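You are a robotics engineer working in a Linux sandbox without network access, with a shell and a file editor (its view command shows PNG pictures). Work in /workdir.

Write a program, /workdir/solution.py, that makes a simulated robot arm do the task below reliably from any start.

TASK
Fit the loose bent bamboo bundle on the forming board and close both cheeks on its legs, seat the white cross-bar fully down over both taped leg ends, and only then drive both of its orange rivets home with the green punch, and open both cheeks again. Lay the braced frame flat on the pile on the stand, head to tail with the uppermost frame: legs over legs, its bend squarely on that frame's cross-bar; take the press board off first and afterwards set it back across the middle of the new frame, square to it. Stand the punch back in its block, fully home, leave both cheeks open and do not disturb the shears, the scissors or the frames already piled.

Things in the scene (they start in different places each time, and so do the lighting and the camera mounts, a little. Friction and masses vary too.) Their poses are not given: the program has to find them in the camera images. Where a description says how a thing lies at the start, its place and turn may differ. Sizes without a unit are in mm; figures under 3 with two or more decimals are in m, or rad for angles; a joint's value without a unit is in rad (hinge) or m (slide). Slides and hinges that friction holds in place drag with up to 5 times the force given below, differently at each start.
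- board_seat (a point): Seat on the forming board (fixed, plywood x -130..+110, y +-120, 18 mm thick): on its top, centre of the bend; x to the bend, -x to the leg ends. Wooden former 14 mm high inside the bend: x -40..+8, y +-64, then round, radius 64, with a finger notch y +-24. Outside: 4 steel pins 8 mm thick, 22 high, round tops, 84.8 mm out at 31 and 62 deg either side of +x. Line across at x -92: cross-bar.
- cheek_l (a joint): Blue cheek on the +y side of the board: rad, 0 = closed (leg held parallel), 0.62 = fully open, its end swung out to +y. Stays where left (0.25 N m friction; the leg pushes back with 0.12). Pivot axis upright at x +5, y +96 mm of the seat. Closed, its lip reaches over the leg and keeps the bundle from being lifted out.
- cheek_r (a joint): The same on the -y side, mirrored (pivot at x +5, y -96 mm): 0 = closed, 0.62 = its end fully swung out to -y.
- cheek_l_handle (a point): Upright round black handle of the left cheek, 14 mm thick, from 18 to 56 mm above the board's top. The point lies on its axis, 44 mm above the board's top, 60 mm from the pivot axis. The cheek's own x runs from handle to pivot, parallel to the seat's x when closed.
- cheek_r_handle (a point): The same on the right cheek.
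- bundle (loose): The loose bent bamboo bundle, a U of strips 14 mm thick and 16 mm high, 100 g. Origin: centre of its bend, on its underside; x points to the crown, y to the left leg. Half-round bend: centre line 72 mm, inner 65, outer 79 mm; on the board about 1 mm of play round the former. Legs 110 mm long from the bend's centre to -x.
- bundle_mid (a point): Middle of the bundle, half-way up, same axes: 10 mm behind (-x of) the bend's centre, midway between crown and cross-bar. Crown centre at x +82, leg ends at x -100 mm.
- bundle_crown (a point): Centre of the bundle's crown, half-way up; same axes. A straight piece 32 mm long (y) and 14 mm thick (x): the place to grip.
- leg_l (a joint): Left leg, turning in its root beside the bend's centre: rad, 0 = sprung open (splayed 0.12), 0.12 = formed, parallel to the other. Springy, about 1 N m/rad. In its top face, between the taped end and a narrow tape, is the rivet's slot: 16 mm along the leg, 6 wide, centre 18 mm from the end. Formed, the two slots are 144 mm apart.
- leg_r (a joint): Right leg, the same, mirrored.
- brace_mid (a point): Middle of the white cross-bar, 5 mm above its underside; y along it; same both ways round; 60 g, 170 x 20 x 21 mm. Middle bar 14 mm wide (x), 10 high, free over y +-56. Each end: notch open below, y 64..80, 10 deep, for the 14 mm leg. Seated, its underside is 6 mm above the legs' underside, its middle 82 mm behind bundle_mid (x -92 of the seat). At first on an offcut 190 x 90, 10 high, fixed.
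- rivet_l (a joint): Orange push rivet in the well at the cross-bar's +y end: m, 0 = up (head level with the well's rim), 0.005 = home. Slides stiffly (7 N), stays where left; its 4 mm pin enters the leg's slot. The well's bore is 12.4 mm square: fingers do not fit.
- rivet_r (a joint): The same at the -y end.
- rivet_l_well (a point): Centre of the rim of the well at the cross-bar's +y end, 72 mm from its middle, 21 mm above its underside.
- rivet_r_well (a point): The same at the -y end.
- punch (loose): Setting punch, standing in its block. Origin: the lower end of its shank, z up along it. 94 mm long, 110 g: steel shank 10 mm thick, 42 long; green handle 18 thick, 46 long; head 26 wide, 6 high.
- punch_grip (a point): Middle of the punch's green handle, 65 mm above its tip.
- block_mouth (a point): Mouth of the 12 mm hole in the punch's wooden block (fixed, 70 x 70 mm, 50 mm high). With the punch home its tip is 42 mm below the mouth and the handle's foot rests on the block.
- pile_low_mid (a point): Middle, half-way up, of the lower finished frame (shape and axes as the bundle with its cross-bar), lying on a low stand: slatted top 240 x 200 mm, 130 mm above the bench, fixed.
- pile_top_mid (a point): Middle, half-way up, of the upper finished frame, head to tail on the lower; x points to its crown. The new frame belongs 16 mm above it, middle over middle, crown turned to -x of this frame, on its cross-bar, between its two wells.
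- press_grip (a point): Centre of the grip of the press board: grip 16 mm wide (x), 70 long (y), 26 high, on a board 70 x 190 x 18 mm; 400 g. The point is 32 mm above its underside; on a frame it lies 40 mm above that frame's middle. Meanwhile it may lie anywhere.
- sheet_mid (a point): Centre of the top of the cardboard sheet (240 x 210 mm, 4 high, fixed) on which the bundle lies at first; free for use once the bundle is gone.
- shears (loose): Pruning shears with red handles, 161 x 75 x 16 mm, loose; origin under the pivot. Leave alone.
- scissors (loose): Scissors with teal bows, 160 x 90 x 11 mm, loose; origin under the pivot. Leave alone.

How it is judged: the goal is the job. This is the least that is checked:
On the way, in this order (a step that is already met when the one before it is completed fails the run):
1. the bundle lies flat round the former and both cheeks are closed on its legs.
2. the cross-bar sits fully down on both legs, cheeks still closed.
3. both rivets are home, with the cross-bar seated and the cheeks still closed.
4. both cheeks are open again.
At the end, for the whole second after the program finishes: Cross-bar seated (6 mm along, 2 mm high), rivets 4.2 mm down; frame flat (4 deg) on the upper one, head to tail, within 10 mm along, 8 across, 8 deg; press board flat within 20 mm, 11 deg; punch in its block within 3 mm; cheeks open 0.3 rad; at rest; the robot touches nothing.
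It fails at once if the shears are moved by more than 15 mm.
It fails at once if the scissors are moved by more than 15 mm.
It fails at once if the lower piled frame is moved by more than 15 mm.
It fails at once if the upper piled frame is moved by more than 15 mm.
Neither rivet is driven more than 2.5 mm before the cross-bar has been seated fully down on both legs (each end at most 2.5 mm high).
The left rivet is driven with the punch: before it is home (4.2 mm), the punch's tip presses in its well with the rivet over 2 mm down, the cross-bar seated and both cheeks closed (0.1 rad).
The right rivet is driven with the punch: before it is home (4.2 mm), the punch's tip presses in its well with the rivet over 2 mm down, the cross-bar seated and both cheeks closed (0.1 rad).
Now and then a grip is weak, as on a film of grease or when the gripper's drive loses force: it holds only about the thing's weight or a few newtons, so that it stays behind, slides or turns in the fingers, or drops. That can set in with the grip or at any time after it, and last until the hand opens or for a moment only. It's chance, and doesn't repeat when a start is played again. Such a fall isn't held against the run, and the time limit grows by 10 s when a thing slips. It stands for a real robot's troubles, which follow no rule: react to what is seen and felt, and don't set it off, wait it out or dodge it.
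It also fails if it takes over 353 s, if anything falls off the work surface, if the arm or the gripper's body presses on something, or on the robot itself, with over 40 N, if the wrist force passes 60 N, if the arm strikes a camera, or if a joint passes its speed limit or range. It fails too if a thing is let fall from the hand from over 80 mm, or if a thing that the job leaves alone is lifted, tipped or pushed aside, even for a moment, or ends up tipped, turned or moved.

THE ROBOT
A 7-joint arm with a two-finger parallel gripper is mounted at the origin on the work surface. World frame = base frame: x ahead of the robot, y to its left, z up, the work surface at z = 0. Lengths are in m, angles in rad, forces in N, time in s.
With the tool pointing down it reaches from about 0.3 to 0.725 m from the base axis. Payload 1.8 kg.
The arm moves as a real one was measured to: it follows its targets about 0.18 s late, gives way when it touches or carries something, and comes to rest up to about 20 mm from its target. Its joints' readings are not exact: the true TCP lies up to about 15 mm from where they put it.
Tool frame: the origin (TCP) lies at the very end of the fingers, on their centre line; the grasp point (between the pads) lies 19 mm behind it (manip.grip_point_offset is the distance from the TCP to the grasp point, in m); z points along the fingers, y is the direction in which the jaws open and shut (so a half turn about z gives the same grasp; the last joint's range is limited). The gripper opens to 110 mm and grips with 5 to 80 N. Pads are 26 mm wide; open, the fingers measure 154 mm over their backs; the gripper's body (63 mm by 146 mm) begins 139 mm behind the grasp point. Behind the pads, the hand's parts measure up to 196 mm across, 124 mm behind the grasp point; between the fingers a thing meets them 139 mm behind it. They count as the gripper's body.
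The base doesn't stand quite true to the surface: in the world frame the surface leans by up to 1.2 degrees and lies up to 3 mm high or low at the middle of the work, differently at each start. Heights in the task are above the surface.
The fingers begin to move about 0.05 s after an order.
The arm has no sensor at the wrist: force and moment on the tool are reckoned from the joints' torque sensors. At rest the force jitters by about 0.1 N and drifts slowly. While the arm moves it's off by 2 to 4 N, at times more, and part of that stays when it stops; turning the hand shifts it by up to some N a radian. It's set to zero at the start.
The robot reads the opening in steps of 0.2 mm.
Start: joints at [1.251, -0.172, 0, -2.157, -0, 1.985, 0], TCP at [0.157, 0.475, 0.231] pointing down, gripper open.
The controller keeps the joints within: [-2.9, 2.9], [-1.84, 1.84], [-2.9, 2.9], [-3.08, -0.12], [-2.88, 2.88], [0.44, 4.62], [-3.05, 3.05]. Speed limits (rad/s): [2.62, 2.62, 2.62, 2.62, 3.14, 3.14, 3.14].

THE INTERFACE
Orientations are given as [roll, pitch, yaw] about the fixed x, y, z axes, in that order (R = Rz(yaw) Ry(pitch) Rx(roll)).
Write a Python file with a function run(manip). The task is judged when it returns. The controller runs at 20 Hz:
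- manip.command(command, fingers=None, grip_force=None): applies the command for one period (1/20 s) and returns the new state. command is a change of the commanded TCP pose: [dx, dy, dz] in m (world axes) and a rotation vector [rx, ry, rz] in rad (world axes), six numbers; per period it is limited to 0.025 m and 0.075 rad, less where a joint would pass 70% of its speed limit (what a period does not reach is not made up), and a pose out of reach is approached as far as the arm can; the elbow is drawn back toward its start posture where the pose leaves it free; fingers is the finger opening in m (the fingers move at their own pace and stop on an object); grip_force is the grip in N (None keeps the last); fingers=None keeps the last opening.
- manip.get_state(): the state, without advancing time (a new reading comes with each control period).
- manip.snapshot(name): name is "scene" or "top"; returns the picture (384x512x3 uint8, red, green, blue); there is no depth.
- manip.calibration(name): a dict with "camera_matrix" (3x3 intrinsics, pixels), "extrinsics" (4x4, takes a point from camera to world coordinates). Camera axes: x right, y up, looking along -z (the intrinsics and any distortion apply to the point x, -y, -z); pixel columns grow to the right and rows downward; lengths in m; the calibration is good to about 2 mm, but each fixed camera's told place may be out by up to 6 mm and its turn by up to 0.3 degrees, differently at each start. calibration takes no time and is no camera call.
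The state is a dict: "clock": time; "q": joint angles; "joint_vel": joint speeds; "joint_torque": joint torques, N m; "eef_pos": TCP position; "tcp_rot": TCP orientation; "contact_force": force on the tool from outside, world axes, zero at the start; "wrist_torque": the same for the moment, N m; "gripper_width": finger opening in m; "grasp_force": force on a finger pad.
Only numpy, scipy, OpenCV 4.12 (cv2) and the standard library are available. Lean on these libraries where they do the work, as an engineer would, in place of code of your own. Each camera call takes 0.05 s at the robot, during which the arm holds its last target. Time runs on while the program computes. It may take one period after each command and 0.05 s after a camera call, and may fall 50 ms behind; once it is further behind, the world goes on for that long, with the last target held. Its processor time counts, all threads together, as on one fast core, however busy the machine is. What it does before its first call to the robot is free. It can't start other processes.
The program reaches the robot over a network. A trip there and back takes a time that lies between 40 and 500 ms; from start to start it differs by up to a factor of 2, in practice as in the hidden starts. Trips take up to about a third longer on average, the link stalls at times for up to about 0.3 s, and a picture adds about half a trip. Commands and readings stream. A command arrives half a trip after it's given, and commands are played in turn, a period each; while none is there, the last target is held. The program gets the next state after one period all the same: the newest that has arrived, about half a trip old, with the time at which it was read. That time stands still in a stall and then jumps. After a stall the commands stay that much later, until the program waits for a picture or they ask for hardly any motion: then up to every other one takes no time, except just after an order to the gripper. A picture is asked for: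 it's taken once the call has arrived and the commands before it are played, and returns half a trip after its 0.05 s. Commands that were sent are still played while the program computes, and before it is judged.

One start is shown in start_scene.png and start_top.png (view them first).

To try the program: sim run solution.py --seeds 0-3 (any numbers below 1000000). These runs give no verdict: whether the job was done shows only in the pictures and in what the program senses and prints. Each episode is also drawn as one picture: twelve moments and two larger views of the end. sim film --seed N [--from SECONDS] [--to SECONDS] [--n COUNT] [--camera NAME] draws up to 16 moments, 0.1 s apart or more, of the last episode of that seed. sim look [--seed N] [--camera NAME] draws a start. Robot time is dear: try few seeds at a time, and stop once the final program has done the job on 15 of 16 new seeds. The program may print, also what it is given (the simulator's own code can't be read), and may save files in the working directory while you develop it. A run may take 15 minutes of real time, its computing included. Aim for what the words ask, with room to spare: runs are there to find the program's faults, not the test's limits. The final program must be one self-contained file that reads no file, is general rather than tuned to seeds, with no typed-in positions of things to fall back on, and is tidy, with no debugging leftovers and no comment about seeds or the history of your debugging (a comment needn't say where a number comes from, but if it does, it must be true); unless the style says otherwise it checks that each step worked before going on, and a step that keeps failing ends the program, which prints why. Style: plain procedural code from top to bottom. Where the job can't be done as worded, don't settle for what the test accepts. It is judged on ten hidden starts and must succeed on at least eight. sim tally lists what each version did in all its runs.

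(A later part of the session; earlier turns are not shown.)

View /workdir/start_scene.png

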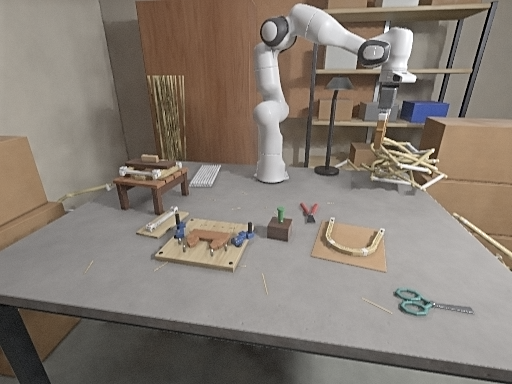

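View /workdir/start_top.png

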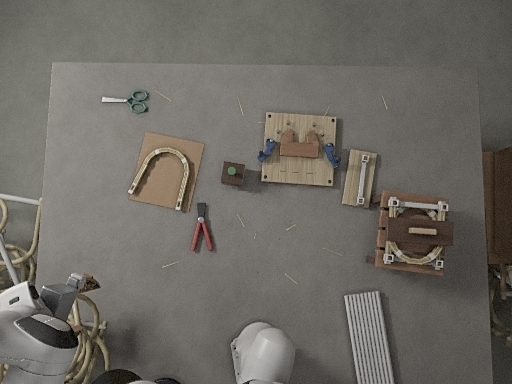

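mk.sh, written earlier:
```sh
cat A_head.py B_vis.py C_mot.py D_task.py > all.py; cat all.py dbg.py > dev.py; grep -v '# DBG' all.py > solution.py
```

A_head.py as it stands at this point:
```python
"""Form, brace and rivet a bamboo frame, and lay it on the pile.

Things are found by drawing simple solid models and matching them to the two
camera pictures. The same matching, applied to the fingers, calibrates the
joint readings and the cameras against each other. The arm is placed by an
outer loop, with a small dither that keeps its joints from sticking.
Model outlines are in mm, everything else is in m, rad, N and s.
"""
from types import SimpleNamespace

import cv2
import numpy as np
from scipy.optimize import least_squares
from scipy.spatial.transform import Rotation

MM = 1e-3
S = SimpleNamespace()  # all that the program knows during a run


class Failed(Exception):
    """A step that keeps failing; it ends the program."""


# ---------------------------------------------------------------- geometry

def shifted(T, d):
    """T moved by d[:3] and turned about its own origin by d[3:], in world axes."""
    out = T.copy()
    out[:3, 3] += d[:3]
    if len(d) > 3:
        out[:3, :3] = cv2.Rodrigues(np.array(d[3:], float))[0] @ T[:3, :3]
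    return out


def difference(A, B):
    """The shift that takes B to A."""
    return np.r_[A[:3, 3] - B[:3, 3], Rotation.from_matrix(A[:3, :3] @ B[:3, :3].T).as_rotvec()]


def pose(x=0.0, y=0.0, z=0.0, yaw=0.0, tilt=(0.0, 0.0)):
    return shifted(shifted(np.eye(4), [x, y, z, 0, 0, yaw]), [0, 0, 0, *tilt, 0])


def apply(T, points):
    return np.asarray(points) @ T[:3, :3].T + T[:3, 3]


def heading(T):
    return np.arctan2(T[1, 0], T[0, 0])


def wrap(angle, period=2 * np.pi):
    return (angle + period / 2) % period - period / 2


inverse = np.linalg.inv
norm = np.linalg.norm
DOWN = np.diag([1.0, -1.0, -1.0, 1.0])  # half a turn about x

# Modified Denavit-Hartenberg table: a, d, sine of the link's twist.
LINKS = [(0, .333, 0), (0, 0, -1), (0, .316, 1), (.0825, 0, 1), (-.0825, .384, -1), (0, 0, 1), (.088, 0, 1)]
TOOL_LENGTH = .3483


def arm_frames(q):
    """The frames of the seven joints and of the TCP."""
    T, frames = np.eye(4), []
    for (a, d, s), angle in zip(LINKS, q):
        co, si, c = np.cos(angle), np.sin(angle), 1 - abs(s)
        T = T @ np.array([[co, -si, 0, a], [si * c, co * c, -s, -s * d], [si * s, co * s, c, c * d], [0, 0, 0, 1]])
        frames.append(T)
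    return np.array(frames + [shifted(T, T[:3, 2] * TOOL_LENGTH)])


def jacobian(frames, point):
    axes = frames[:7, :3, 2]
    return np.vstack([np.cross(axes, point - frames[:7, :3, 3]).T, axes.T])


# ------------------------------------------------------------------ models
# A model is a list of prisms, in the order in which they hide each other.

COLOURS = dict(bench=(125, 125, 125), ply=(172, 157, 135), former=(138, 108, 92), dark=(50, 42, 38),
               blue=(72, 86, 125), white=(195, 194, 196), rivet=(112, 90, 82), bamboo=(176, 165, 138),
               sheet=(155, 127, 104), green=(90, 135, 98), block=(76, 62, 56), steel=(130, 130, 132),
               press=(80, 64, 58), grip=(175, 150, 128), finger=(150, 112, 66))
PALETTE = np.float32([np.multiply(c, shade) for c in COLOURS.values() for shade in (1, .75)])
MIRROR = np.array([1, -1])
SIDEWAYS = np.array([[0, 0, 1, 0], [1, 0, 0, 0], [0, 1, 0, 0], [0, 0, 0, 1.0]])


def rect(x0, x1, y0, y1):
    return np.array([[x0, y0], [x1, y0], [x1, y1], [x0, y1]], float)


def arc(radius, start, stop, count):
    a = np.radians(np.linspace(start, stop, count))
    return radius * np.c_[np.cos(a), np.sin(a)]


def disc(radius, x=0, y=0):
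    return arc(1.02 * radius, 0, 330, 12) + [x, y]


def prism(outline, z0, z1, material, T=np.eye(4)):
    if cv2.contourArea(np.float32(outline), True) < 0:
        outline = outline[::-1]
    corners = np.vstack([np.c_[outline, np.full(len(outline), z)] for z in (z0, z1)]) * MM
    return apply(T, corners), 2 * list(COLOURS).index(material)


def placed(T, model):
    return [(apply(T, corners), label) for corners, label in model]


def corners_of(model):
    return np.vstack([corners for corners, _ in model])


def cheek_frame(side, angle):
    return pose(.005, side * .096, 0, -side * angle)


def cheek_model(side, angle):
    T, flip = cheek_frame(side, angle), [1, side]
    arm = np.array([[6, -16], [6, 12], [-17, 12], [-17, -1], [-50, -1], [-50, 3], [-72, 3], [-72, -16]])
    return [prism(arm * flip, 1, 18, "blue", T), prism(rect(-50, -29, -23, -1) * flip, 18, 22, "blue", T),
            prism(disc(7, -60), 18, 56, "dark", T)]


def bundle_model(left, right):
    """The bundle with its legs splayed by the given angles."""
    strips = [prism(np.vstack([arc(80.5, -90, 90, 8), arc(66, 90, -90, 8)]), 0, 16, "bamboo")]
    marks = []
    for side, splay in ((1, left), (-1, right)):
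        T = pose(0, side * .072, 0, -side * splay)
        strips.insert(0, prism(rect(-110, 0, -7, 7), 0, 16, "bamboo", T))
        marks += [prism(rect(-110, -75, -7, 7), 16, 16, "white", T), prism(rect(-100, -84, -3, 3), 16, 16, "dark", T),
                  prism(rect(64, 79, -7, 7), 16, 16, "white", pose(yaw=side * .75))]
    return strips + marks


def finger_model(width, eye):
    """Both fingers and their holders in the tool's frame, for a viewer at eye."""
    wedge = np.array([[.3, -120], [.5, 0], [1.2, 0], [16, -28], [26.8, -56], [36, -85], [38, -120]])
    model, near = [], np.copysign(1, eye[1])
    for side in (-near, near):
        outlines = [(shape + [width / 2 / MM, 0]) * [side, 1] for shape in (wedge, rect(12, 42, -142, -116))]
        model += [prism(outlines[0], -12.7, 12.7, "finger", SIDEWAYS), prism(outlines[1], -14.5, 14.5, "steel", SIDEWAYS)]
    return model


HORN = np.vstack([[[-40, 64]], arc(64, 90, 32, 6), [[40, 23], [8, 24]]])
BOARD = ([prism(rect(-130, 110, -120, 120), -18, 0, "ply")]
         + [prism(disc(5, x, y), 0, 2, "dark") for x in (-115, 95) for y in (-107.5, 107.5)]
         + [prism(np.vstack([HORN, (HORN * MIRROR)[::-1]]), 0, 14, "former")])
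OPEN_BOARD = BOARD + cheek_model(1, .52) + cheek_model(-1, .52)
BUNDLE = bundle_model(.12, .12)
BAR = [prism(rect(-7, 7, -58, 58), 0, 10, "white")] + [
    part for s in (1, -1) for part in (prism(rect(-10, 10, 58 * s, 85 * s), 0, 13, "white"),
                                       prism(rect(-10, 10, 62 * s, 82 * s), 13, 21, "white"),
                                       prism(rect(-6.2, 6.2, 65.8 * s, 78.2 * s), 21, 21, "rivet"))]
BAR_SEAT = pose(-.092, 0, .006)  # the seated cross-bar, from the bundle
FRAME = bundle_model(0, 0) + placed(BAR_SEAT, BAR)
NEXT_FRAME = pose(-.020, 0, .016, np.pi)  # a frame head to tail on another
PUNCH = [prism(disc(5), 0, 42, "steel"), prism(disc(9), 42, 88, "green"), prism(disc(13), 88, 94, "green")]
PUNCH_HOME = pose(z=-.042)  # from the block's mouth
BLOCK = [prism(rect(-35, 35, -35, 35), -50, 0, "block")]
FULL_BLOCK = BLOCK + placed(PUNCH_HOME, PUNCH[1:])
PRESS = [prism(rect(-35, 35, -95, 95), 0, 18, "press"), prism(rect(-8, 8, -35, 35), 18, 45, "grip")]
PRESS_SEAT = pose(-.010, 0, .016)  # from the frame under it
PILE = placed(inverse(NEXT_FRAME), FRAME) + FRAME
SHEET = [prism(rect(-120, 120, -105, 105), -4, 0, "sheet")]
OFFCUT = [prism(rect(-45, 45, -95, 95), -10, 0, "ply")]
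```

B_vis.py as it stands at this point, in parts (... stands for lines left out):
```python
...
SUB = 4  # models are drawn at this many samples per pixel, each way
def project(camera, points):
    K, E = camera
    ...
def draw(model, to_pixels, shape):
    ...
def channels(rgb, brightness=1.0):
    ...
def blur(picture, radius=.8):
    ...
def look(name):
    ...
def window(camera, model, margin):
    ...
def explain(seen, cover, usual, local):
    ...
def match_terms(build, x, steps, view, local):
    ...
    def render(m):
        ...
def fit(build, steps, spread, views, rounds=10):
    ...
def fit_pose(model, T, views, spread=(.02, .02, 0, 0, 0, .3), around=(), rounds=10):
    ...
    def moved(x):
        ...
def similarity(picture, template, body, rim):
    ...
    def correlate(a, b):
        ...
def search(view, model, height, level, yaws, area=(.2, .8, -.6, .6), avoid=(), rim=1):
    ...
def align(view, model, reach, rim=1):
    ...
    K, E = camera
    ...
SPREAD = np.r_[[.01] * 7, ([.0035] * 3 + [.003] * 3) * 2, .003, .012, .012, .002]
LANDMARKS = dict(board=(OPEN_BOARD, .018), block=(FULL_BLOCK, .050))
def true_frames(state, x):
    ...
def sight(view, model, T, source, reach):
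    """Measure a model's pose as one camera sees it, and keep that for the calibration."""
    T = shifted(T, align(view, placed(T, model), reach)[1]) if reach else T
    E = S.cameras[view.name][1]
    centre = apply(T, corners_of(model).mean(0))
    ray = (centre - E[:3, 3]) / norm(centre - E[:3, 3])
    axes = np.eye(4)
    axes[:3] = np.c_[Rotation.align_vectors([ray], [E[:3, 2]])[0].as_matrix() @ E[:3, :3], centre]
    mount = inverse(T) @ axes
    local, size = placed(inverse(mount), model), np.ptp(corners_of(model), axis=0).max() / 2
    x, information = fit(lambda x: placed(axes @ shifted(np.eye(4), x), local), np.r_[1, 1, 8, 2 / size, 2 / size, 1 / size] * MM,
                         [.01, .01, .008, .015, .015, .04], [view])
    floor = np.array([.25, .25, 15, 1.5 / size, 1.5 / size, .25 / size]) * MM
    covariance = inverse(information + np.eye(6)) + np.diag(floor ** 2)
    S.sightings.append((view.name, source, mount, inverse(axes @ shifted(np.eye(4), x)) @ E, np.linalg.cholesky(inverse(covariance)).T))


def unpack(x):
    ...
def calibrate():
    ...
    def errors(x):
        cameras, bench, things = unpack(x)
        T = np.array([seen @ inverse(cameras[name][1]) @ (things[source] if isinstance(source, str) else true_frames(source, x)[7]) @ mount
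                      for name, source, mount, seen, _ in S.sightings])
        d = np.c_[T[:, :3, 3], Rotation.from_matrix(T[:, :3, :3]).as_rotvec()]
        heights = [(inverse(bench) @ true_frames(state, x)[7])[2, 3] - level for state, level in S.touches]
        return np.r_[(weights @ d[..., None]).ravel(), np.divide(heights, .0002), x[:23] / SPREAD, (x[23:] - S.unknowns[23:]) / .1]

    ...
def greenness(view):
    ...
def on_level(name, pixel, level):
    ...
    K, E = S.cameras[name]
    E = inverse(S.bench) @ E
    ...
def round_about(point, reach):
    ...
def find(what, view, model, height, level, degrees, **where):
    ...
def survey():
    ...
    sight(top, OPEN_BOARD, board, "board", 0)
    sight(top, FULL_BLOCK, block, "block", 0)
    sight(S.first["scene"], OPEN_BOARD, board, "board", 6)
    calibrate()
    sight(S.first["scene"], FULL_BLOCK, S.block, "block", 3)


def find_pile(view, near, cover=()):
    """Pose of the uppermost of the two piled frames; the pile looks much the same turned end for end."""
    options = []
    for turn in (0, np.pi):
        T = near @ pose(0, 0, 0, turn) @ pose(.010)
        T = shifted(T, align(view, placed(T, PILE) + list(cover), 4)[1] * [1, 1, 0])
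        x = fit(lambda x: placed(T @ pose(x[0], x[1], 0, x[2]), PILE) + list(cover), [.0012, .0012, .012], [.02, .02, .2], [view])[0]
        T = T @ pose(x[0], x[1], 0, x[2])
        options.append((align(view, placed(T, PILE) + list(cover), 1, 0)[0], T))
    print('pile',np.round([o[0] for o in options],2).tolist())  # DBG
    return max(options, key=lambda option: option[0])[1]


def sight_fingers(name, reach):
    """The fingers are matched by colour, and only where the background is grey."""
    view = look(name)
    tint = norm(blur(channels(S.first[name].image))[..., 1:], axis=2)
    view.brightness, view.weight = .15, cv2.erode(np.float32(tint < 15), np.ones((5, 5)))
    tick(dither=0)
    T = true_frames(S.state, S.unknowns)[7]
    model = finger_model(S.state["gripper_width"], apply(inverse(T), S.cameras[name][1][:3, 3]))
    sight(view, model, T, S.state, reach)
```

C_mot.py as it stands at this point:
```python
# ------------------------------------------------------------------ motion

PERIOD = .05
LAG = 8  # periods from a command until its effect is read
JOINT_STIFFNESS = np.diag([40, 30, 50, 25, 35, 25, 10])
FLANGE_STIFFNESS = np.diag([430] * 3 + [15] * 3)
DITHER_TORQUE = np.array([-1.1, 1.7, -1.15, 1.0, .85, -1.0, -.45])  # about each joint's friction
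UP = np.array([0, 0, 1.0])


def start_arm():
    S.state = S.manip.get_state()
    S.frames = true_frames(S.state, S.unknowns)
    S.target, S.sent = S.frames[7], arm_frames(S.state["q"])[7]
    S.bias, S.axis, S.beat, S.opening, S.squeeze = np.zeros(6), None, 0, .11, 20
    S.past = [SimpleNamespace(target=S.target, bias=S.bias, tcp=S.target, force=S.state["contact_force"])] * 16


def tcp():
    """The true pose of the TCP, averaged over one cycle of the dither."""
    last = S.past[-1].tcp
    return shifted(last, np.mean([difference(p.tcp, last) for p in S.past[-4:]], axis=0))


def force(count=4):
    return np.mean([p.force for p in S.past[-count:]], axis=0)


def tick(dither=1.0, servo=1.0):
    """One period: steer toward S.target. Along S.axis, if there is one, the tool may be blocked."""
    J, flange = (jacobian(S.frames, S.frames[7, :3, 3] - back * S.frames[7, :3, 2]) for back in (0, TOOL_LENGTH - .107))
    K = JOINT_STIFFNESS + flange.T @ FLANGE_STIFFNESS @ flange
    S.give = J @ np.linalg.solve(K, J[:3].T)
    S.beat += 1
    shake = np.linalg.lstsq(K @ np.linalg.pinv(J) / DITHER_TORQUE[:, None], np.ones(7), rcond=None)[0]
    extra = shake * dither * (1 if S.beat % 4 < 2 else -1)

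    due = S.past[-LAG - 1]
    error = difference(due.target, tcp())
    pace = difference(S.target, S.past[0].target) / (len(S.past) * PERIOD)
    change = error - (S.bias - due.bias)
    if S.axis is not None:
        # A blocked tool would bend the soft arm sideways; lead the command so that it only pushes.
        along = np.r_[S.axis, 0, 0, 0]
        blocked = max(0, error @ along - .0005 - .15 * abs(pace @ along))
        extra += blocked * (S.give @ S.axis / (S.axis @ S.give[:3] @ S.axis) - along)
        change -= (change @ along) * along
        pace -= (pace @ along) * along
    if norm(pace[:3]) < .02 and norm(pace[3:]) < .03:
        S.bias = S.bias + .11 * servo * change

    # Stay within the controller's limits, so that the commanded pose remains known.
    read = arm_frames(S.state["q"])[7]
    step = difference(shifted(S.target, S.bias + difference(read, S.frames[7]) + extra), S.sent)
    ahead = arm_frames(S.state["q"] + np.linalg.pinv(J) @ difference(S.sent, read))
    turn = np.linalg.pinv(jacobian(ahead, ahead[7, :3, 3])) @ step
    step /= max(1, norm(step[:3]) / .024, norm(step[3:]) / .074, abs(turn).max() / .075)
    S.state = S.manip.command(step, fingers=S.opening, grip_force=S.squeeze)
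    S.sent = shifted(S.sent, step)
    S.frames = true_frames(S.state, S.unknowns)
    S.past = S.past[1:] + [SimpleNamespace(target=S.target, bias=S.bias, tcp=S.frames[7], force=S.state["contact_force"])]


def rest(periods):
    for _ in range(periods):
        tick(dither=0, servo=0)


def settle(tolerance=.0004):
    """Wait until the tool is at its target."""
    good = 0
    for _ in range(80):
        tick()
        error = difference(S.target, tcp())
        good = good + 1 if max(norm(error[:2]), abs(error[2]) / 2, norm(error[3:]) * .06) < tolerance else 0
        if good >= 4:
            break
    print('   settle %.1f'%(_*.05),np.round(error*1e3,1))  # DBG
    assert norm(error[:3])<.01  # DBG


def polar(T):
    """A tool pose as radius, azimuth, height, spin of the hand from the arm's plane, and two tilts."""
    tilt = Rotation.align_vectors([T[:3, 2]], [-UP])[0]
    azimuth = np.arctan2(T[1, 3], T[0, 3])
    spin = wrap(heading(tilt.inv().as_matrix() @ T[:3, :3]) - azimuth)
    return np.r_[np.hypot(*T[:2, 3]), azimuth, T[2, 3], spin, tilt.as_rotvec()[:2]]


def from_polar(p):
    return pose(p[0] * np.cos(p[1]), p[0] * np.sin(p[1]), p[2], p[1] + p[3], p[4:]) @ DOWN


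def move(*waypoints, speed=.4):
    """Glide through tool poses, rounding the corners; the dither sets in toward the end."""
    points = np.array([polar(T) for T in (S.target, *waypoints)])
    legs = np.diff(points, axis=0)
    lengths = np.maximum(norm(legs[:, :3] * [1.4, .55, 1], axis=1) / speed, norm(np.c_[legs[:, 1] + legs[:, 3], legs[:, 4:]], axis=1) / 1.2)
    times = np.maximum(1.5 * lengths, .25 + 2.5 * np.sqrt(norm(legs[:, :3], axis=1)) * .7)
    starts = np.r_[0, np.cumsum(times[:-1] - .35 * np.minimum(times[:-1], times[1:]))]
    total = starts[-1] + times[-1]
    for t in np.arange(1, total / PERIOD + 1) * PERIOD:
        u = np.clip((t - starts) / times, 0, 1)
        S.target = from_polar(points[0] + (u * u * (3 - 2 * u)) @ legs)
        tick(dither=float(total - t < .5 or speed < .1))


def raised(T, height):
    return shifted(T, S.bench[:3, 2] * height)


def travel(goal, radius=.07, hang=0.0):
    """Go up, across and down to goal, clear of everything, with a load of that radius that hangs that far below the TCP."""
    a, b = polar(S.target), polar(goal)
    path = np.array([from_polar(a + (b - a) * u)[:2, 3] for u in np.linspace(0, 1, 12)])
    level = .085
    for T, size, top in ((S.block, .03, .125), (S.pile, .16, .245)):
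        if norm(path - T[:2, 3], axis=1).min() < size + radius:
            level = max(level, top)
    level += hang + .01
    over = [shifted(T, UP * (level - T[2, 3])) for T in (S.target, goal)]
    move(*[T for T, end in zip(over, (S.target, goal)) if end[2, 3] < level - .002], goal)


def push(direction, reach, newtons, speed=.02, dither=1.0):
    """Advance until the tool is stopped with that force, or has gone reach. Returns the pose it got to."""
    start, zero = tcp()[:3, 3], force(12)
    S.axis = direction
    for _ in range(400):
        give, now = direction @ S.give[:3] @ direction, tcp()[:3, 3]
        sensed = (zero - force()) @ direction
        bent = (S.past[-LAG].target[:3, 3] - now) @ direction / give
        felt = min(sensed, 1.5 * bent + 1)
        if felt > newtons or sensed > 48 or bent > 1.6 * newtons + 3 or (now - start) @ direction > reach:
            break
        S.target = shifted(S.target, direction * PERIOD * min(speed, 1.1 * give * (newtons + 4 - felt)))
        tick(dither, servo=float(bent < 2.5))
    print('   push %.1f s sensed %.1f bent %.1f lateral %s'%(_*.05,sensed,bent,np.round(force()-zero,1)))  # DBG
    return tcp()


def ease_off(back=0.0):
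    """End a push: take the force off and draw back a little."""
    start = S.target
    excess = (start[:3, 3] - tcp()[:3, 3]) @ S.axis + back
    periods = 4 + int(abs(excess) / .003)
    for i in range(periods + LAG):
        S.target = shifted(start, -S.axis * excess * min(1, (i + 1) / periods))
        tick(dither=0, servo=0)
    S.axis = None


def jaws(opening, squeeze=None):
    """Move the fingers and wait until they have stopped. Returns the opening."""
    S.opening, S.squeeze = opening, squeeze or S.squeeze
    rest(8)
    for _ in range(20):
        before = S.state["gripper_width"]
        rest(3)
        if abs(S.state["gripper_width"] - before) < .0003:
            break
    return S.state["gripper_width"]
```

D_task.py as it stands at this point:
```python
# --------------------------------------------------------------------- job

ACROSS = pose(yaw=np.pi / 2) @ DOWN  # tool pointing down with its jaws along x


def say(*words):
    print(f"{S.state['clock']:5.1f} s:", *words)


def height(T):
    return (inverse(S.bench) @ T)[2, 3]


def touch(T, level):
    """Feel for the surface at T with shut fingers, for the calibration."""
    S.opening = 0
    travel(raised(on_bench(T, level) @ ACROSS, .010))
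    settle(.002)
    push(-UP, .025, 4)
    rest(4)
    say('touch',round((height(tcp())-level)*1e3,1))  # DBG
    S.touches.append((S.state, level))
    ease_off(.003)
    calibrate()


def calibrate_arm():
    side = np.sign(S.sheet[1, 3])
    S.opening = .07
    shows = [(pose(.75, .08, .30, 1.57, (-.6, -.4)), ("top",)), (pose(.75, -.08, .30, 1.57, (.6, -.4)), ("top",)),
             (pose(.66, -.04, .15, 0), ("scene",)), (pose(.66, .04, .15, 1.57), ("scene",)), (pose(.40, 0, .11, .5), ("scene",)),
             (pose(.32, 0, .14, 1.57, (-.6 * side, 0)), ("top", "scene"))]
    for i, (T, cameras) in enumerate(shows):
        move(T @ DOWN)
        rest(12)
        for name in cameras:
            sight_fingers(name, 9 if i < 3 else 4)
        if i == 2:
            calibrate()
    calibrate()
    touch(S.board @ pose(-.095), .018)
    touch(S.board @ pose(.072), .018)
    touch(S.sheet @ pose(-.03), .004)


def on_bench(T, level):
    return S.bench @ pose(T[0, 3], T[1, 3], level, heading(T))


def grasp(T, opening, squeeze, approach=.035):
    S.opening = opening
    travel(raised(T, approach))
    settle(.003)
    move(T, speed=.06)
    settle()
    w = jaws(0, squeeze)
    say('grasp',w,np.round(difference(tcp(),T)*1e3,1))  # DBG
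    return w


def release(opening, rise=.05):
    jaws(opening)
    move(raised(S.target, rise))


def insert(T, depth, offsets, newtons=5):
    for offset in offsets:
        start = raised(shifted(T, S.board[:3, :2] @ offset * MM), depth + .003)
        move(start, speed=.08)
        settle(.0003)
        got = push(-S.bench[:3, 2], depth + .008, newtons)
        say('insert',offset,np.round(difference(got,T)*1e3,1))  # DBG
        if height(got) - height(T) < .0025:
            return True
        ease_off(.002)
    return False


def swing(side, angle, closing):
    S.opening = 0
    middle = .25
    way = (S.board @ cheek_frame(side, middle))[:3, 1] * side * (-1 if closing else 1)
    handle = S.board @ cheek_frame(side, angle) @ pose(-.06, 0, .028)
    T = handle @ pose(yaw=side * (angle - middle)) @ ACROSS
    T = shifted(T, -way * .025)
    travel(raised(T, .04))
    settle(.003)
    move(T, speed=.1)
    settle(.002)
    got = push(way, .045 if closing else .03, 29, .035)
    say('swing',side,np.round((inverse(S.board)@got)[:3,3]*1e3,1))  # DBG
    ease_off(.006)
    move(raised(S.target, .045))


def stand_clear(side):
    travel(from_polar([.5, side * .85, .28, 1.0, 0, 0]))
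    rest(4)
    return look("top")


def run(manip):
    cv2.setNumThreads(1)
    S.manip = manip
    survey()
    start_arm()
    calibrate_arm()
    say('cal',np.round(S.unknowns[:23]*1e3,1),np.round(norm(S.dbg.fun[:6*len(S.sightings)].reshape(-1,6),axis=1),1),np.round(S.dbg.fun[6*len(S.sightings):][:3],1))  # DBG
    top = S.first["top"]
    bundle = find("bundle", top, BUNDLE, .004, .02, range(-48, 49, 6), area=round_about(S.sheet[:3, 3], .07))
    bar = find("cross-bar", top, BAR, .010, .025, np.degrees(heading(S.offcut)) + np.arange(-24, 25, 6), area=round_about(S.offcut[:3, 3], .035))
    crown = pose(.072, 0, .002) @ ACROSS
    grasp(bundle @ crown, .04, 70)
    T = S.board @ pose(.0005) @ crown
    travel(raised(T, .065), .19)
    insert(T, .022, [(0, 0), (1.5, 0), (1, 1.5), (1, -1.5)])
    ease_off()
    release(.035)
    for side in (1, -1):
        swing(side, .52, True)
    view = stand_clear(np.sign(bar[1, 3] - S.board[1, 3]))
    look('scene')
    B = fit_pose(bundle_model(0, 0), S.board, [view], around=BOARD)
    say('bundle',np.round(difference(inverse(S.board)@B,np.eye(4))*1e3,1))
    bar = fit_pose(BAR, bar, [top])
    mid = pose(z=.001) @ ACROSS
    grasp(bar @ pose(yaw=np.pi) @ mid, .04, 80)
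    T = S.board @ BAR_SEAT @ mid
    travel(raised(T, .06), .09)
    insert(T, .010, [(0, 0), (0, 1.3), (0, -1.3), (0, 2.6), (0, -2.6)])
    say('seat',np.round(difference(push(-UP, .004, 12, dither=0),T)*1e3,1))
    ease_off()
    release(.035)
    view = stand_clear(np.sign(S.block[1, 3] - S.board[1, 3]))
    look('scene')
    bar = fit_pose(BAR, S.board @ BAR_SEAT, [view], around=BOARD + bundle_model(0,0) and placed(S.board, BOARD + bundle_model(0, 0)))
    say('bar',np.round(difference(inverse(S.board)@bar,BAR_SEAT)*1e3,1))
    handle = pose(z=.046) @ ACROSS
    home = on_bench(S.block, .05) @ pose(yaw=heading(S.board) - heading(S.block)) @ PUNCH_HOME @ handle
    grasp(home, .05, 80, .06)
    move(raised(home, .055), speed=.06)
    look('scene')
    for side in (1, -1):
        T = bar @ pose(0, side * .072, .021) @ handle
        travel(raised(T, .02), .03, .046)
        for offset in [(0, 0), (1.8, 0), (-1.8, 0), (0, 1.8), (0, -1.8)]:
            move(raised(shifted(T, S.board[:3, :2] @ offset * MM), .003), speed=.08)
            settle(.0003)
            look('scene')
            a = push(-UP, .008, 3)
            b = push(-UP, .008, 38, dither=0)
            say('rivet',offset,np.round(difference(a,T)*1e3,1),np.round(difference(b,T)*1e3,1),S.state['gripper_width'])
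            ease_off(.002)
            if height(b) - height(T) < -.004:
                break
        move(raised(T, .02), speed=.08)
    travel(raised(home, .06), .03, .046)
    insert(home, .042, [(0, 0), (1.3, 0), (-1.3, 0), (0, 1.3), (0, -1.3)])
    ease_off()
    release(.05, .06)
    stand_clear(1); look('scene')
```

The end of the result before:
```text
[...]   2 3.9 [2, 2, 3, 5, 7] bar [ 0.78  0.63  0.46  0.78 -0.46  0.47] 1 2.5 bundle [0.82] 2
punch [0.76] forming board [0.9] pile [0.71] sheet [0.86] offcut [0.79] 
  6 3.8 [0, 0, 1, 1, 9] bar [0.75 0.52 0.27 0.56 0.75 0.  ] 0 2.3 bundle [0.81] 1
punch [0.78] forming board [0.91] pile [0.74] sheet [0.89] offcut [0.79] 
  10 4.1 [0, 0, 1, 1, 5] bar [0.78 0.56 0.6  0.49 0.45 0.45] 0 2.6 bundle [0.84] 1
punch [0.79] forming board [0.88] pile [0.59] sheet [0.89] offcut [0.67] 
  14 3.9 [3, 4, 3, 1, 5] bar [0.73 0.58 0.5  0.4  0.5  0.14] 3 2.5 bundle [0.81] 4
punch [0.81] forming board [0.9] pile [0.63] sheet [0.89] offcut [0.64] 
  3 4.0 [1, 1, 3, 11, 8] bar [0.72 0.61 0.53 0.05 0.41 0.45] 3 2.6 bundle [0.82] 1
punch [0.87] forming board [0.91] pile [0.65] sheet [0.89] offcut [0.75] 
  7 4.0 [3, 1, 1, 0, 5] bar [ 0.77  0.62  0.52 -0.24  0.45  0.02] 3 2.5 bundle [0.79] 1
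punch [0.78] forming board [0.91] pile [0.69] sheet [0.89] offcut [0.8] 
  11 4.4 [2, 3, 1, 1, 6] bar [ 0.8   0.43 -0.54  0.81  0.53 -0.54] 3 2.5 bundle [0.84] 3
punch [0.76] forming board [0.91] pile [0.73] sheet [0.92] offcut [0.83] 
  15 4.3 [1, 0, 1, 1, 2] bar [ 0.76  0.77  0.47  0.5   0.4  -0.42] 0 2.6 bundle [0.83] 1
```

```bash
cd /workdir; python3 - <<'E'
s=open('A_head.py').read()
s=s.replace('''# ---------------------------------------------------------------- geometry''','''class Mishap(Exception):
    """A try that went wrong; the step is tried again."""


# ---------------------------------------------------------------- geometry''')
open('A_head.py','w').write(s)
s=open('B_vis.py').read()
s=s.replace('''        heights = [(inverse(bench) @ true_frames(state, x)[7])[2, 3] - level for state, level in S.touches]
        return np.r_[(weights @ d[..., None]).ravel(), np.divide(heights, .0002),''','''        felt = [(inverse(things.get(frame, bench)) @ true_frames(state, x)[7])[axis, 3] - value for state, frame, axis, value in S.touches]
        return np.r_[(weights @ d[..., None]).ravel(), np.divide(felt, .0002),''')
s=s.replace("floor = np.array([.25, .25, 15, 1.5 / size, 1.5 / size, .25 / size]) * MM","floor = np.array([.4, .4, 15, 1.5 / size, 1.5 / size, .3 / size]) * MM")
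a=s.index("def find_pile");b=s.index("def sight_fingers");s=s[:a]+s[b:]
open('B_vis.py','w').write(s)
s=open('C_mot.py').read()
s=s.replace("[-1.1, 1.7, -1.15, 1.0, .85, -1.0, -.45]","[-1.1, 2.1, -1.15, 1.3, .85, -1.15, -.45]")
s=s.replace("S.bias = S.bias + .11 * servo * change","S.bias = S.bias + .085 * servo * change\n        extra += .2 * servo * error * (S.axis is None)")
s=s.replace("    S.past = [Simple","    S.held, S.calm = None, S.state[\"contact_force\"]\n    S.past = [Simple")
s=s.replace('''force=S.state["contact_force"])]


def rest''','''force=S.state["contact_force"])]
    if S.held and S.state["gripper_width"] < S.held - .004:
        S.held = None
        raise Mishap("it slipped out of the fingers")
    if S.axis is None and servo:
        S.calm = S.calm + .01 * (force() - S.calm)
        if norm(force() - S.calm) > 16:
            raise Mishap("the hand met something")


def rest''')
s=s.replace("    assert norm(error[:3])<.01  # DBG\n","")
s=s.replace("for _ in range(80):","for _ in range(90):").replace("if good >= 4:","if good >= (5 if tolerance < .001 else 2):")
s=s.replace('''    """Glide through tool poses, rounding the corners; the dither sets in toward the end."""
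''','''    """Glide through tool poses, rounding the corners; the dither sets in toward the end."""
''')
s=s.replace('''def rest(periods):''','''def rest(periods):''')
s+='''def back_away():
    """Stop whatever the arm is doing, take any force off and rise a little."""
    S.axis, S.held = None, None
    start, goal = S.target, raised(tcp(), .025)
    for u in np.linspace(0, 1, 16):
        S.target = shifted(start, u * difference(goal, start))
        S.bias = S.bias + (S.good_bias - S.bias) * .2
        rest(1)
    rest(LAG)
    S.calm = force()


'''
s=s.replace("    S.held, S.calm = None,","    S.good_bias, S.held, S.calm = S.bias, None,")
s=s.replace('''            break
    print('   settle''','''            S.good_bias = S.bias
            break
    print('   settle''')
open('C_mot.py','w').write(s)
E
cat > D_task.py <<'E'
# ---------------------------------------------------------------- handling

TRIES = 4
ACROSS = pose(yaw=np.pi / 2) @ DOWN  # tool pointing down with its jaws along x
HALF_TURN = pose(yaw=np.pi)


def thing(name, model, grip, top, opening, squeeze, thickness, radius):
    """Grip: place of the TCP on the thing. Top: the thing's height there. Radius: its reach from the grip."""
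    return SimpleNamespace(name=name, model=model, grip=pose(*grip) @ ACROSS, top=top, opening=opening,
                           squeeze=squeeze, thickness=thickness, radius=radius, thin=top < .02)


THE_BUNDLE = thing("bundle", BUNDLE, (.072, 0, .0015), .016, .040, 70, .014, .17)
THE_FRAME = thing("frame", FRAME, (.072, 0, .0015), .016, .038, 80, .014, .19)
THE_BAR = thing("cross-bar", BAR, (0, 0, .001), .010, .038, 70, .014, .09)
THE_PUNCH = thing("punch", PUNCH, (0, 0, .046), .094, .050, 80, .018, .03)
THE_PRESS = thing("press board", PRESS, (0, 0, .023), .045, .050, 70, .016, .10)


def say(*words):
    print(f"{S.state['clock']:5.1f} s:", *words)


def height(T):
    return (inverse(S.bench) @ T)[2, 3]


def on_bench(T, level):
    """T laid level with the bench, at a height above it."""
    local = inverse(S.bench) @ T
    return S.bench @ pose(local[0, 3], local[1, 3], level, heading(local))


def offset(T, frame):
    """x, y, z, and the three turns of T, in a frame."""
    return difference(inverse(frame) @ T, np.eye(4))


def azimuth(T):
    return np.arctan2(T[1, 3], T[0, 3])


def stand_clear(of, toward=None):
    """Swing the arm out of the top camera's view of a place, and take the picture."""
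    side = np.sign(azimuth(toward) - azimuth(of)) if toward is not None else np.sign(.25 - azimuth(of))
    travel(from_polar([.47, np.clip(azimuth(of) + side * (1.0 if side > 0 else 1.15), -.9, .9), .27, polar(S.target)[3], 0, 0]))
    rest(4)
    return look("top")


def feel_level(level):
    """Lower the fingertips onto a surface at a known level, and let the calibration learn from it."""
    got = push(-UP, .020, 3.5)
    say('touch', round((height(got) - level) * 1e3, 1))  # DBG
    state = S.state
    ease_off(.001)
    if abs(height(got) - level) > .009:
        raise Mishap("the surface is not where it should be")
    S.touches.append((state, "bench", 2, level))
    calibrate()


def feel_top(T, newtons=3.5, above=.012):
    """Height of whatever the shut fingers meet when they come down at the tool pose T."""
    jaws(0, 20)
    move(raised(T, above), speed=.15)
    settle(.002)
    got = push(-UP, 2.5 * above, newtons)
    ease_off(.001)
    return height(got)


def choose_grip(item, T, goal):
    """Of the two ways round to grip, the one that keeps the last joint best in range."""
    return min((item.grip, item.grip @ HALF_TURN), key=lambda g: max(abs(polar(P @ g)[3] - .3) for P in (T, goal)))


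def hover(item, T, gap):
    """Bring the open hand down over a thing, to a gap above the tool pose T."""
    S.opening = item.opening
    travel(raised(T, item.top - item.grip[2, 3] + .015))
    settle(.004)
    move(raised(T, gap), speed=.12)


def take(item, T, lift, tolerance=.0006):
    """Grip a thing at the tool pose T and lift it straight up."""
    move(T, speed=.05)
    settle(tolerance)
    jaws(0, 15)
    width = jaws(0, item.squeeze)
    say('grasp', item.name, round(width * 1e3, 1), S.state['grasp_force'], offset(tcp(), T) * 1e3)  # DBG
    if not -.006 < width - item.thickness < .003:
        jaws(item.opening)
        raise Mishap("the fingers did not close on it")
    S.held, S.taken_at = width, tcp()
    move(raised(T, lift), speed=.07)


def let_go(item, rise):
    S.held = None
    jaws(item.opening)
    S.calm = force()
    move(raised(S.target, rise), speed=.15)


def set_down(item, T, above=.022):
    """Carry a thing to the tool pose T, and lower it until it is borne. It may hang lower than it was gripped."""
    travel(raised(T, above), item.radius, item.grip[2, 3])
    settle(.0012)
    got = push(-S.bench[:3, 2], above + .012, 6 if item is THE_PRESS else 4)
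    say('set down', item.name, offset(got, on_bench(T, height(T))) * 1e3)  # DBG
    ease_off()
    let_go(item, .035)


def insert(T, depth, shifts, tolerance, slack=.0025):
    """Lower the held thing into its place at the tool pose T; where it is stopped short, try a little to the side."""
    for x, y in shifts:
        move(raised(shifted(T, S.board[:3, :2] @ [x, y] * MM), depth + .003), speed=.08)
        settle(tolerance)
        got = push(-S.bench[:3, 2], depth + .009, 5, .025)
        say('insert', (x, y), offset(got, S.board)[:3] * 1e3 - offset(T, S.board)[:3] * 1e3)  # DBG
        if height(got) - height(T) < slack:
            return
        ease_off(.002)
    raise Mishap("it does not go in")


def support(points):
    """Level of the highest fixed surface under any of the points."""
    level = 0.0
    for T, half, top in ((S.sheet, (.12, .105), .004), (S.offcut, (.045, .095), .010),
                         (S.board @ pose(-.010), (.12, .12), .018), (S.pile, (.10, .085), .162)):
        if (abs(apply(inverse(T), points)[:, :2]) < half).all(1).any():
            level = max(level, top)
    return level


def recover(item, mishap):
    """After a mishap: put the thing back if it is still in the hand, and find out where it lies."""
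    say(f"{item.name}: {mishap}")
    back_away()
    if S.opening == 0 and S.state["gripper_width"] > .005:
        set_down(item, S.taken_at, .03)
    near = tcp() @ inverse(S.grip)
    top, scene = stand_clear(near), look("scene")
    avoid = [(S.pile, .13)] if item in (THE_BUNDLE, THE_BAR) else []
    level = support(near[None, :3, 3])
    T = find(item.name, top, item.model, level, np.degrees(heading(near)) + np.arange(-60, 61, 5),
             round_about(near, .16), avoid, item.thin, 3)
    T = at_level(T, support(apply(T, corners_of(item.model))))
    T = fit_pose(item.model, T, [top, scene], (.02, .02, .008, .08, .08, .3))
    say('refound', T[:3, 3], offset(T, on_bench(T, 0)) * 1e3)  # DBG
    if norm(offset(T, on_bench(T, 0))[3:5]) < .04:
        T = on_bench(T, height(T))
    S.opening, S.grip = 0, choose_grip(item, T, T)
    crest = shifted(T @ S.grip, T[:3, 2] * (item.top - item.grip[2, 3]))
    travel(raised(crest, .03))
    T = at_level(T, height(T) + feel_top(crest, above=.015) - height(crest))
    say('refelt', height(T))  # DBG
    move(raised(S.target, .02))
    return fit_pose(item.model, T, [top])


def at_level(T, level):
    """T moved along the top camera's line of sight to a height."""
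    ray = T[:3, 3] - S.cameras["top"][1][:3, 3]
    return shifted(T, ray * (level - height(T)) / (ray @ S.bench[:3, 2]))


# --------------------------------------------------------------------- job

def calibrate_arm():
    """Show the fingers to the cameras, then feel the board and its former."""
    side = np.sign(S.sheet[1, 3])
    S.opening = .07
    shows = [(pose(.73, .26, .30, 1.57, (-.37, -.4)), ["top"]), (pose(.73, -.26, .30, 1.3, (.37, -.4)), ["top"]),
             (pose(.66, -.04, .15, 0), ["scene"]), (pose(.66, .04, .15, 1.57), ["scene"]),
             (pose(.32, 0, .14, 1.57, (-.6 * side, 0)), ["top", "scene"]), (pose(.40, 0, .11, .6), ["scene"])]
    for i, (T, cameras) in enumerate(shows):
        move(T @ DOWN)
        rest(10)
        for name in cameras:
            sight_fingers(name, 9 if i < 3 else 4)
        if i in (2, 5):
            calibrate()
    former = pose(-.016) @ ACROSS
    S.opening = .075
    travel(raised(S.board @ former, .022))
    settle(.003)
    move(raised(S.board @ former, .008), speed=.08)
    feel_level(.018)
    move(raised(S.board @ former, .002), speed=.05)
    settle(.0015)
    for _ in range(TRIES):
        width, state = jaws(0, 40), S.state
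        jaws(.075)
        say('former', width, state['grasp_force'], offset(true_frames(state, S.unknowns)[7], S.board) * 1e3)  # DBG
        if abs(width - .047) < .003 and state["grasp_force"] > 30:
            S.touches.append((state, "board", 0, -.016))
            calibrate()
            return
    raise Failed("the fingers do not close on the former")


def swing_cheek(side, closing):
    """Push a cheek's handle with the side of the shut fingers, and check how far it went."""
    frame = S.board @ cheek_frame(side, .22)
    way = frame[:3, 1] * side * (-1 if closing else 1)
    start, end = ((S.board @ cheek_frame(side, a) @ pose(-.060, 0, .028))[:3, 3] - way * .020 for a in ((.62, 0) if closing else (0, .58)))
    T = frame @ ACROSS
    T[:3, 3] = start - way * .004
    S.opening, S.squeeze = 0, 40
    for newtons in (29, 36, 42):
        travel(raised(T, .036))
        settle(.004)
        move(T, speed=.15)
        got = push(way, (end - start) @ way + (.009 if closing else -.002), newtons, .045)
        ease_off(.005)
        move(raised(S.target, .036), speed=.2)
        short = (end - got[:3, 3]) @ way
        say('cheek', side, round(short * 1e3, 1))  # DBG
        if short < (.002 if closing else .009):
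            return
    raise Mishap("a cheek does not " + ("close" if closing else "open"))


def see_formed(top):
    """Check the bundle on the board between the closed cheeks. Returns where the cross-bar belongs."""
    behind, cheeks = placed(S.board, BOARD), placed(S.board, cheek_model(1, 0) + cheek_model(-1, 0))

    def build(x):
        return behind + placed(S.board @ pose(x[0], x[1], 0, x[2]), bundle_model(x[3] + x[2], x[4] - x[2])) + cheeks

    x = fit(build, [.0012, .0012, .012, .012, .012], [.004, .004, .04, .02, .02], [top])[0]
    T, model = S.board @ pose(x[0], x[1], 0, x[2]), bundle_model(x[3] + x[2], x[4] - x[2])
    score = align(top, placed(T, model), 0, True)[0]
    lifted = offset(fit_pose(model, T, [look("scene")], (0, 0, .01, .1, .1, 0), behind), T)
    say('formed', x * 1e3, round(score, 2), lifted * 1e3)  # DBG
    if score < .3 or norm(x[:2]) > .005 or abs(x[3:]).max() > .05 or lifted[2] > .006:
        raise Mishap("it does not lie round the former")
    left, right = (apply(T @ pose(0, s * .072, 0, -s * (splay + s * x[2])), [-.092, 0, 0]) for s, splay in ((1, x[3]), (-1, x[4])))
    middle = apply(inverse(S.board), (left + right) / 2)
    return S.board @ pose(middle[0], .5 * middle[1], .006, .7 * x[2])


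def form_bundle():
    """Returns the cross-bar's seat on the formed legs."""
    item, closed = THE_BUNDLE, []
    T = find(item.name, S.first["top"], BUNDLE, .004, range(-48, 49, 6), round_about(S.sheet, .07), thin=True)
    for attempt in range(TRIES):
        try:
            S.grip = choose_grip(item, T, S.board)
            hover(item, T @ S.grip, .007)
            if attempt == 0:
                feel_level(.004)
                T = fit_pose(BUNDLE, at_level(T, .004), [S.first["top"]])
                T = on_bench(T, .004)
            take(item, T @ S.grip, .025)
            seat = S.board @ pose(.001) @ S.grip
            travel(raised(seat, .045), item.radius)
            settle(.004)
            insert(seat, .022, [(0, 0), (0, 2), (0, -2), (2, 0), (-1.5, 0), (1, 4), (1, -4)], .0008, .004)
            ease_off()
            let_go(item, .025)
            for side in (1, -1):
                closed.append(side)
                swing_cheek(side, True)
            return see_formed(stand_clear(S.board, S.offcut))
        except Mishap as mishap:
            if closed:
                back_away()
                while closed:
                    swing_cheek(closed.pop(), False)
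                move(raised(seat, .09))
            T = recover(item, mishap)
    raise Failed("the bundle could not be formed")


def seat_bar(seat):
    """Returns the seated cross-bar's pose."""
    item = THE_BAR

    def first_look():
        return find(item.name, S.first["top"], BAR, .010, np.degrees(heading(S.offcut)) + np.arange(-24, 25, 4),
                    round_about(S.offcut, .035), thin=True, tries=3)

    T = first_look()
    for attempt in range(TRIES):
        try:
            T = min((T, T @ HALF_TURN), key=lambda P: abs(polar(P @ item.grip)[3] - .5))
            S.grip = item.grip
            hover(item, T @ S.grip, .006)
            if attempt == 0:
                feel_level(.010)
                T = on_bench(fit_pose(BAR, at_level(T, .010), [S.first["top"]]), .010)
            take(item, T @ S.grip, .02, .0004)
            travel(raised(seat @ S.grip, .03), item.radius)
            insert(seat @ S.grip, .010, [(0, y) for y in (0, 1.4, -1.4, 2.8, -2.8, 4.2, -4.2)], .0005)
            push(-UP, .003, 10, dither=0)
            ease_off()
            felt = tcp() @ inverse(S.grip)
            let_go(item, .018)
            high = feel_top(shifted(felt @ S.grip, UP * .009), 8, .006) - .034
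            view = stand_clear(S.board, S.block)
            seen = fit_pose(BAR, on_bench(felt, .024), [view], around=placed(S.board, BOARD + bundle_model(0, 0)))
            say('bar', round(high * 1e3, 1), 'seen', offset(seen, seat) * 1e3, 'felt', offset(felt, seat) * 1e3)  # DBG
            if abs(high) > .0015 or abs(offset(seen, seat)[0]) > .0035 or abs(offset(seen, seat)[1]) > .003:
                move(raised(seat @ S.grip, .1))
                raise Mishap("it is not seated")
            # The jaws tell best where it lies along the legs, the camera where it lies across them.
            gap = offset(felt, seen)
            return seen @ pose(np.clip(.6 * gap[0], -.0015, .0015), .3 * offset(seat, seen)[1], 0, .6 * gap[5])
        except Mishap as mishap:
            T = recover(item, mishap)
    raise Failed("the cross-bar could not be seated")


WELL_SEARCH = [(0, 0), (1.7, 0), (-1.7, 0), (0, 1.7), (0, -1.7), (1.7, 1.7), (-1.7, -1.7), (1.7, -1.7), (-1.7, 1.7), (3.4, 0), (-3.4, 0)]


def drive_rivet(rim, lead):
    """Press a rivet home; rim is the tool pose with the punch's tip on its well. Returns the shift that found the bore."""
    travel(raised(rim, .015), THE_PUNCH.radius, .046)
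    look('scene')  # DBG
    for shift in np.add(WELL_SEARCH, lead):
        move(raised(shifted(rim, S.board[:3, :2] @ shift * MM), .002), speed=.05)
        settle(.0003)
        zero, first = force(12), push(-UP, .008, 2.5, .008)
        for newtons in (18, 41):
            got = push(-UP, .0075 - height(rim) + height(tcp()), newtons - (force() - zero)[2], .03, dither=0)
            depth = height(rim) - height(got)
            if depth > .005:
                break
        say('rivet', shift, offset(first, S.board)[:3] * 1e3 - offset(rim, S.board)[:3] * 1e3, offset(got, S.board)[:3] * 1e3 - offset(rim, S.board)[:3] * 1e3, force() - zero)  # DBG
        ease_off(.002)
        if depth > .0072 or height(first) - height(rim) > .002:
            raise Mishap("it has shifted in the fingers")
        if depth > .005:
            move(raised(S.target, .012), speed=.05)
            return shift
    raise Mishap("it does not find the well")


def see_punch_in_hand():
    """How the punch sits in the fingers: the tool's pose, from the punch."""
    grip, eye = S.grip, S.cameras["scene"][1][:3, 3]
    spot = on_bench(S.board @ pose(-.03), .15)
    facing = np.arctan2(*(eye - spot[:3, 3])[1::-1])
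    for turn in (-np.pi / 2, 0):
        travel(pose(*spot[:3, 3], facing + turn) @ ACROSS, THE_PUNCH.radius, .07)
        rest(12)
        view, hand = look("scene"), S.frames[7]
        fingers = placed(hand, finger_model(S.state["gripper_width"], apply(inverse(hand), eye)))
        T = hand @ inverse(grip)
        if turn:
            options = [T @ pose(z=z) for z in np.arange(-.03, .036, .002)]
            T = max(options, key=lambda P: align(view, placed(P, PUNCH[1:]), 0)[0])
        else:
            pivot = inverse(T) @ hand @ pose(z=-.019)
            options = [T @ pivot @ pose(x, tilt=(0, a)) @ inverse(pivot) for a in np.arange(-.4, .41, .02) for x in (-.003, 0, .003)]
            bare = [prism(disc(5), 0, 42, "dark")]
            T = max(options, key=lambda P: abs(align(view, placed(P, bare), 0, True)[0]))
        free = np.diag([0, 0, 1, 0, 0, 0])[:, 2:3] if turn else np.eye(6)[:, [1, 3]]
        x = fit(lambda x: fingers[:2] + placed(T @ shifted(np.eye(4), free @ x), PUNCH) + fingers[2:],
                [.0012] if turn else [.0012, .02], [.01] if turn else [.004, .08], [view])[0]
        grip = inverse(T @ shifted(np.eye(4), free @ x)) @ hand
    say('in hand', offset(grip, S.grip) * 1e3)  # DBG
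    return grip


def drive_rivets(bar):
    item, home = THE_PUNCH, on_bench(S.block @ pose(yaw=heading(S.board) - heading(S.block)), .008)
    lead = (0, 0)
    for attempt in range(TRIES):
        S.grip, done = item.grip, False
        views = S.first.values() if attempt == 0 else [stand_clear(S.block), look("scene")]
        T = fit_pose(PUNCH[1:], home, list(views), (.001, .001, 0, 0, 0, 0), placed(S.block, BLOCK))
        say('punch', offset(T, home) * 1e3)  # DBG
        try:
            hover(item, T @ S.grip, .004)
            take(item, T @ S.grip, .052, .0004)
            for side in np.array([1, -1]) * np.sign(S.block[1, 3] - S.board[1, 3]):
                lead = drive_rivet(bar @ pose(0, side * .072, .021) @ S.grip, lead)
            done = True
        except Mishap as mishap:
            say(f"punch: {mishap}")
            back_away()
            if S.state["gripper_width"] < .005:
                raise Failed("the punch has fallen")
            S.grip = see_punch_in_hand()
        travel(raised(home @ S.grip, .06), item.radius, .06)
        insert(home @ S.grip, .042, [(.8 * x, .8 * y) for x, y in WELL_SEARCH], .0004, .02)
        # Where the handle's foot lands shows whether the punch kept its place in the fingers.
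        slid = height(tcp()) - height(home @ item.grip)
        ease_off()
        let_go(item, .062)
        if done and abs(slid) < .001:
            return
    raise Failed("the rivets could not be driven")


def transfer(item, T, goal, check=None):
    """Move a thing from T to goal. Check returns the pose at which it is then seen, or None if that is right."""
    for _ in range(TRIES):
        try:
            S.grip = choose_grip(item, T, goal)
            hover(item, T @ S.grip, .004)
            take(item, T @ S.grip, .03, .001)
            set_down(item, goal @ S.grip)
            T = check() if check else None
            if T is None:
                return
            say(f"{item.name}: it is not square on the pile")
        except Mishap as mishap:
            T = recover(item, mishap)
    raise Failed(f"the {item.name} could not be laid in its place")


def see_pile(view):
    """Poses of the lower and upper piled frames; the pile looks much the same turned end for end."""
    options = []
    for turn in (0, np.pi):
        T = on_bench(at_level(S.pile, .146), .146) @ pose(yaw=turn) @ pose(.010)
        T = shifted(T, align(view, placed(T, PILE), 4)[1] * [1, 1, 0])

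        def both(x):
            return T @ inverse(NEXT_FRAME) @ pose(x[0], x[1], 0, x[2]), T @ pose(x[3], x[4], 0, x[5])

        frames = both(fit(lambda x: [part for P in both(x) for part in placed(P, FRAME)],
                          [.0012, .0012, .012] * 2, [.01, .01, .1] * 2, [view])[0])
        options.append((align(view, [part for P in frames for part in placed(P, FRAME)], 0, True)[0], frames))
    say('pile', np.round([o[0] for o in options], 2))  # DBG
    return max(options, key=lambda option: option[0])[1]


def off_target(item, goal, under, limits):
    """The pose of a thing just laid on the pile if it is further from goal than limits (x, y, yaw), else None."""
    view = stand_clear(S.pile)
    T = find(item.name, view, item.model, height(goal), np.degrees(heading(goal)) + np.arange(-24, 25, 4), round_about(goal, .04), thin=item.thin)
    T = fit_pose(item.model, T, [view], around=under)
    say('laid', item.name, offset(T, goal) * 1e3)  # DBG
    return T if (abs(offset(T, goal)[[0, 1, 5]]) > limits).any() else None


def pile_frame():
    press = find("press board", S.first["top"], PRESS, .162, np.degrees(heading(S.pile)) + np.arange(-15, 16, 5), round_about(S.pile, .04))
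    press = fit_pose(PRESS, press, [S.first["top"]])
    aside = on_bench(S.sheet @ pose(yaw=wrap(heading(press) - heading(S.sheet), np.pi)), .004)
    transfer(THE_PRESS, press, aside)
    view = stand_clear(S.board, S.sheet)
    lower, upper = see_pile(view)
    goal, pile = upper @ NEXT_FRAME, placed(lower, FRAME) + placed(upper, FRAME)
    frame = fit_pose(FRAME, S.board, [view], around=placed(S.board, BOARD))
    say('frame', offset(frame, S.board) * 1e3)  # DBG
    transfer(THE_FRAME, frame, goal, lambda: off_target(THE_FRAME, goal, pile, (.005, .0045, .07)))
    middle = goal @ PRESS_SEAT
    middle = middle @ pose(yaw=np.pi * round(wrap(heading(aside) - heading(middle)) / np.pi))
    transfer(THE_PRESS, aside, middle, lambda: off_target(THE_PRESS, middle, pile + placed(goal, FRAME), (.009, .009, .09)))


def run(manip):
    cv2.setNumThreads(1)
    S.manip = manip
    try:
        survey()
        start_arm()
        calibrate_arm()
        say('cal', np.round(S.unknowns[:23] * 1e3, 1), np.round(norm(S.dbg.fun[:6 * len(S.sightings)].reshape(-1, 6), axis=1), 1), np.round(S.dbg.fun[6 * len(S.sightings):][:2], 1))  # DBG
        seat = form_bundle()
        say("bundle formed, cheeks closed")
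        bar = seat_bar(seat)
        say("cross-bar seated")
        drive_rivets(bar)
        say("rivets home, punch back in its block")
        for side in (1, -1):
            swing_cheek(side, False)
        say("cheeks open")
        pile_frame()
        say("frame piled, press board on top")
        look('scene')  # DBG
    except (Failed, Mishap) as reason:
        print("Stopped:", reason)
E
sh mk.sh; time sim run dev.py --seeds 1-2
```

```text
seed 1: stopped at 28.35 s: the force at the wrist passed 60 N (28.35 s, 2.79 s of it while the program computed)
  peaks (forces smoothed over 0.04 s; joint_speed as a share of its limit): {'wrist_N': 60.15, 'joint_speed': 0.49}
  printed:
    log 34993
    punch [0.72] forming board [0.9] pile [0.58] sheet [0.93] offcut [0.79]    settle 0.7 [ 2.1 -0.7  1.7 -3.1 -3.4 -0.9]
       push 1.0 s sensed 4.3 bent 2.3 lateral [-0.9  1.6  4.3]
     23.1 s: touch 3.7
       settle 0.1 [ 0.3  0.4  0.7 -2.3  3.8  1.7]
     25.6 s: former 0.045645 40.121191665530205 [ -13.56   -0.64    2.05 2218.1  2218.6     9.19]
     25.6 s: cal [  2.2   9.4  -2.5   5.5  14.8 -11.6  -3.2  -0.   -0.1   0.3  -2.3   3.6  -0.9   0.5  -2.3  -1.4  -6.   -8.4   1.5   0.9  -1.2   1.2   0.6] [5.6 1.6 2.3 1.6 2.  1.2 2.2 1.9 3.7 1.7 1.3] [0.9 0.4]
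    bundle [0.86]  26.5 s: bundle: the hand met something
    Stopped: the hand met something
seed 2: ran (30.02 s, 2.73 s of it while the program computed)
  peaks (forces smoothed over 0.04 s; joint_speed as a share of its limit): {'wrist_N': 57.84, 'joint_speed': 0.46}
  printed:
    log 33552
    punch [0.83] forming board [0.89] pile [0.72] sheet [0.86] offcut [0.79]    settle 1.0 [ 1.9  1.8  0.7  6.6 -3.3  2.8]
       push 1.1 s sensed 3.7 bent 3.2 lateral [-1.4  1.3  3.7]
     23.1 s: touch 3.4
       settle 0.1 [ 0.8 -0.7  1.2 -6.   3.2 -4.6]
     25.6 s: former 0.045645 39.99238170683384 [ -14.66   -0.14    2.21 2216.11 2226.28    5.93]
     25.6 s: cal [-4.  -0.6  6.8 -0.5  6.8 -8.  -1.7 -0.7 -1.4  1.9 -6.5  0.9  0.4 -0.7 -1.3 -5.5 -0.3  0.4  2.3  3.1  6.3  0.4  1. ] [2.2 1.5 2.  3.1 1.3 1.6 1.7 1.9 2.9 1.4 3. ] [0.7 0.3]
    bundle [0.83]  26.5 s: bundle: the hand met something
    Stopped: the hand met something
seed 1 drawn, picture: /workdir/pics/film_29_1.png
seed 2 drawn, picture: /workdir/pics/film_29_2.png
2 run

real	1m4.038s
user	0m0.041s
sys	0m0.014s
```

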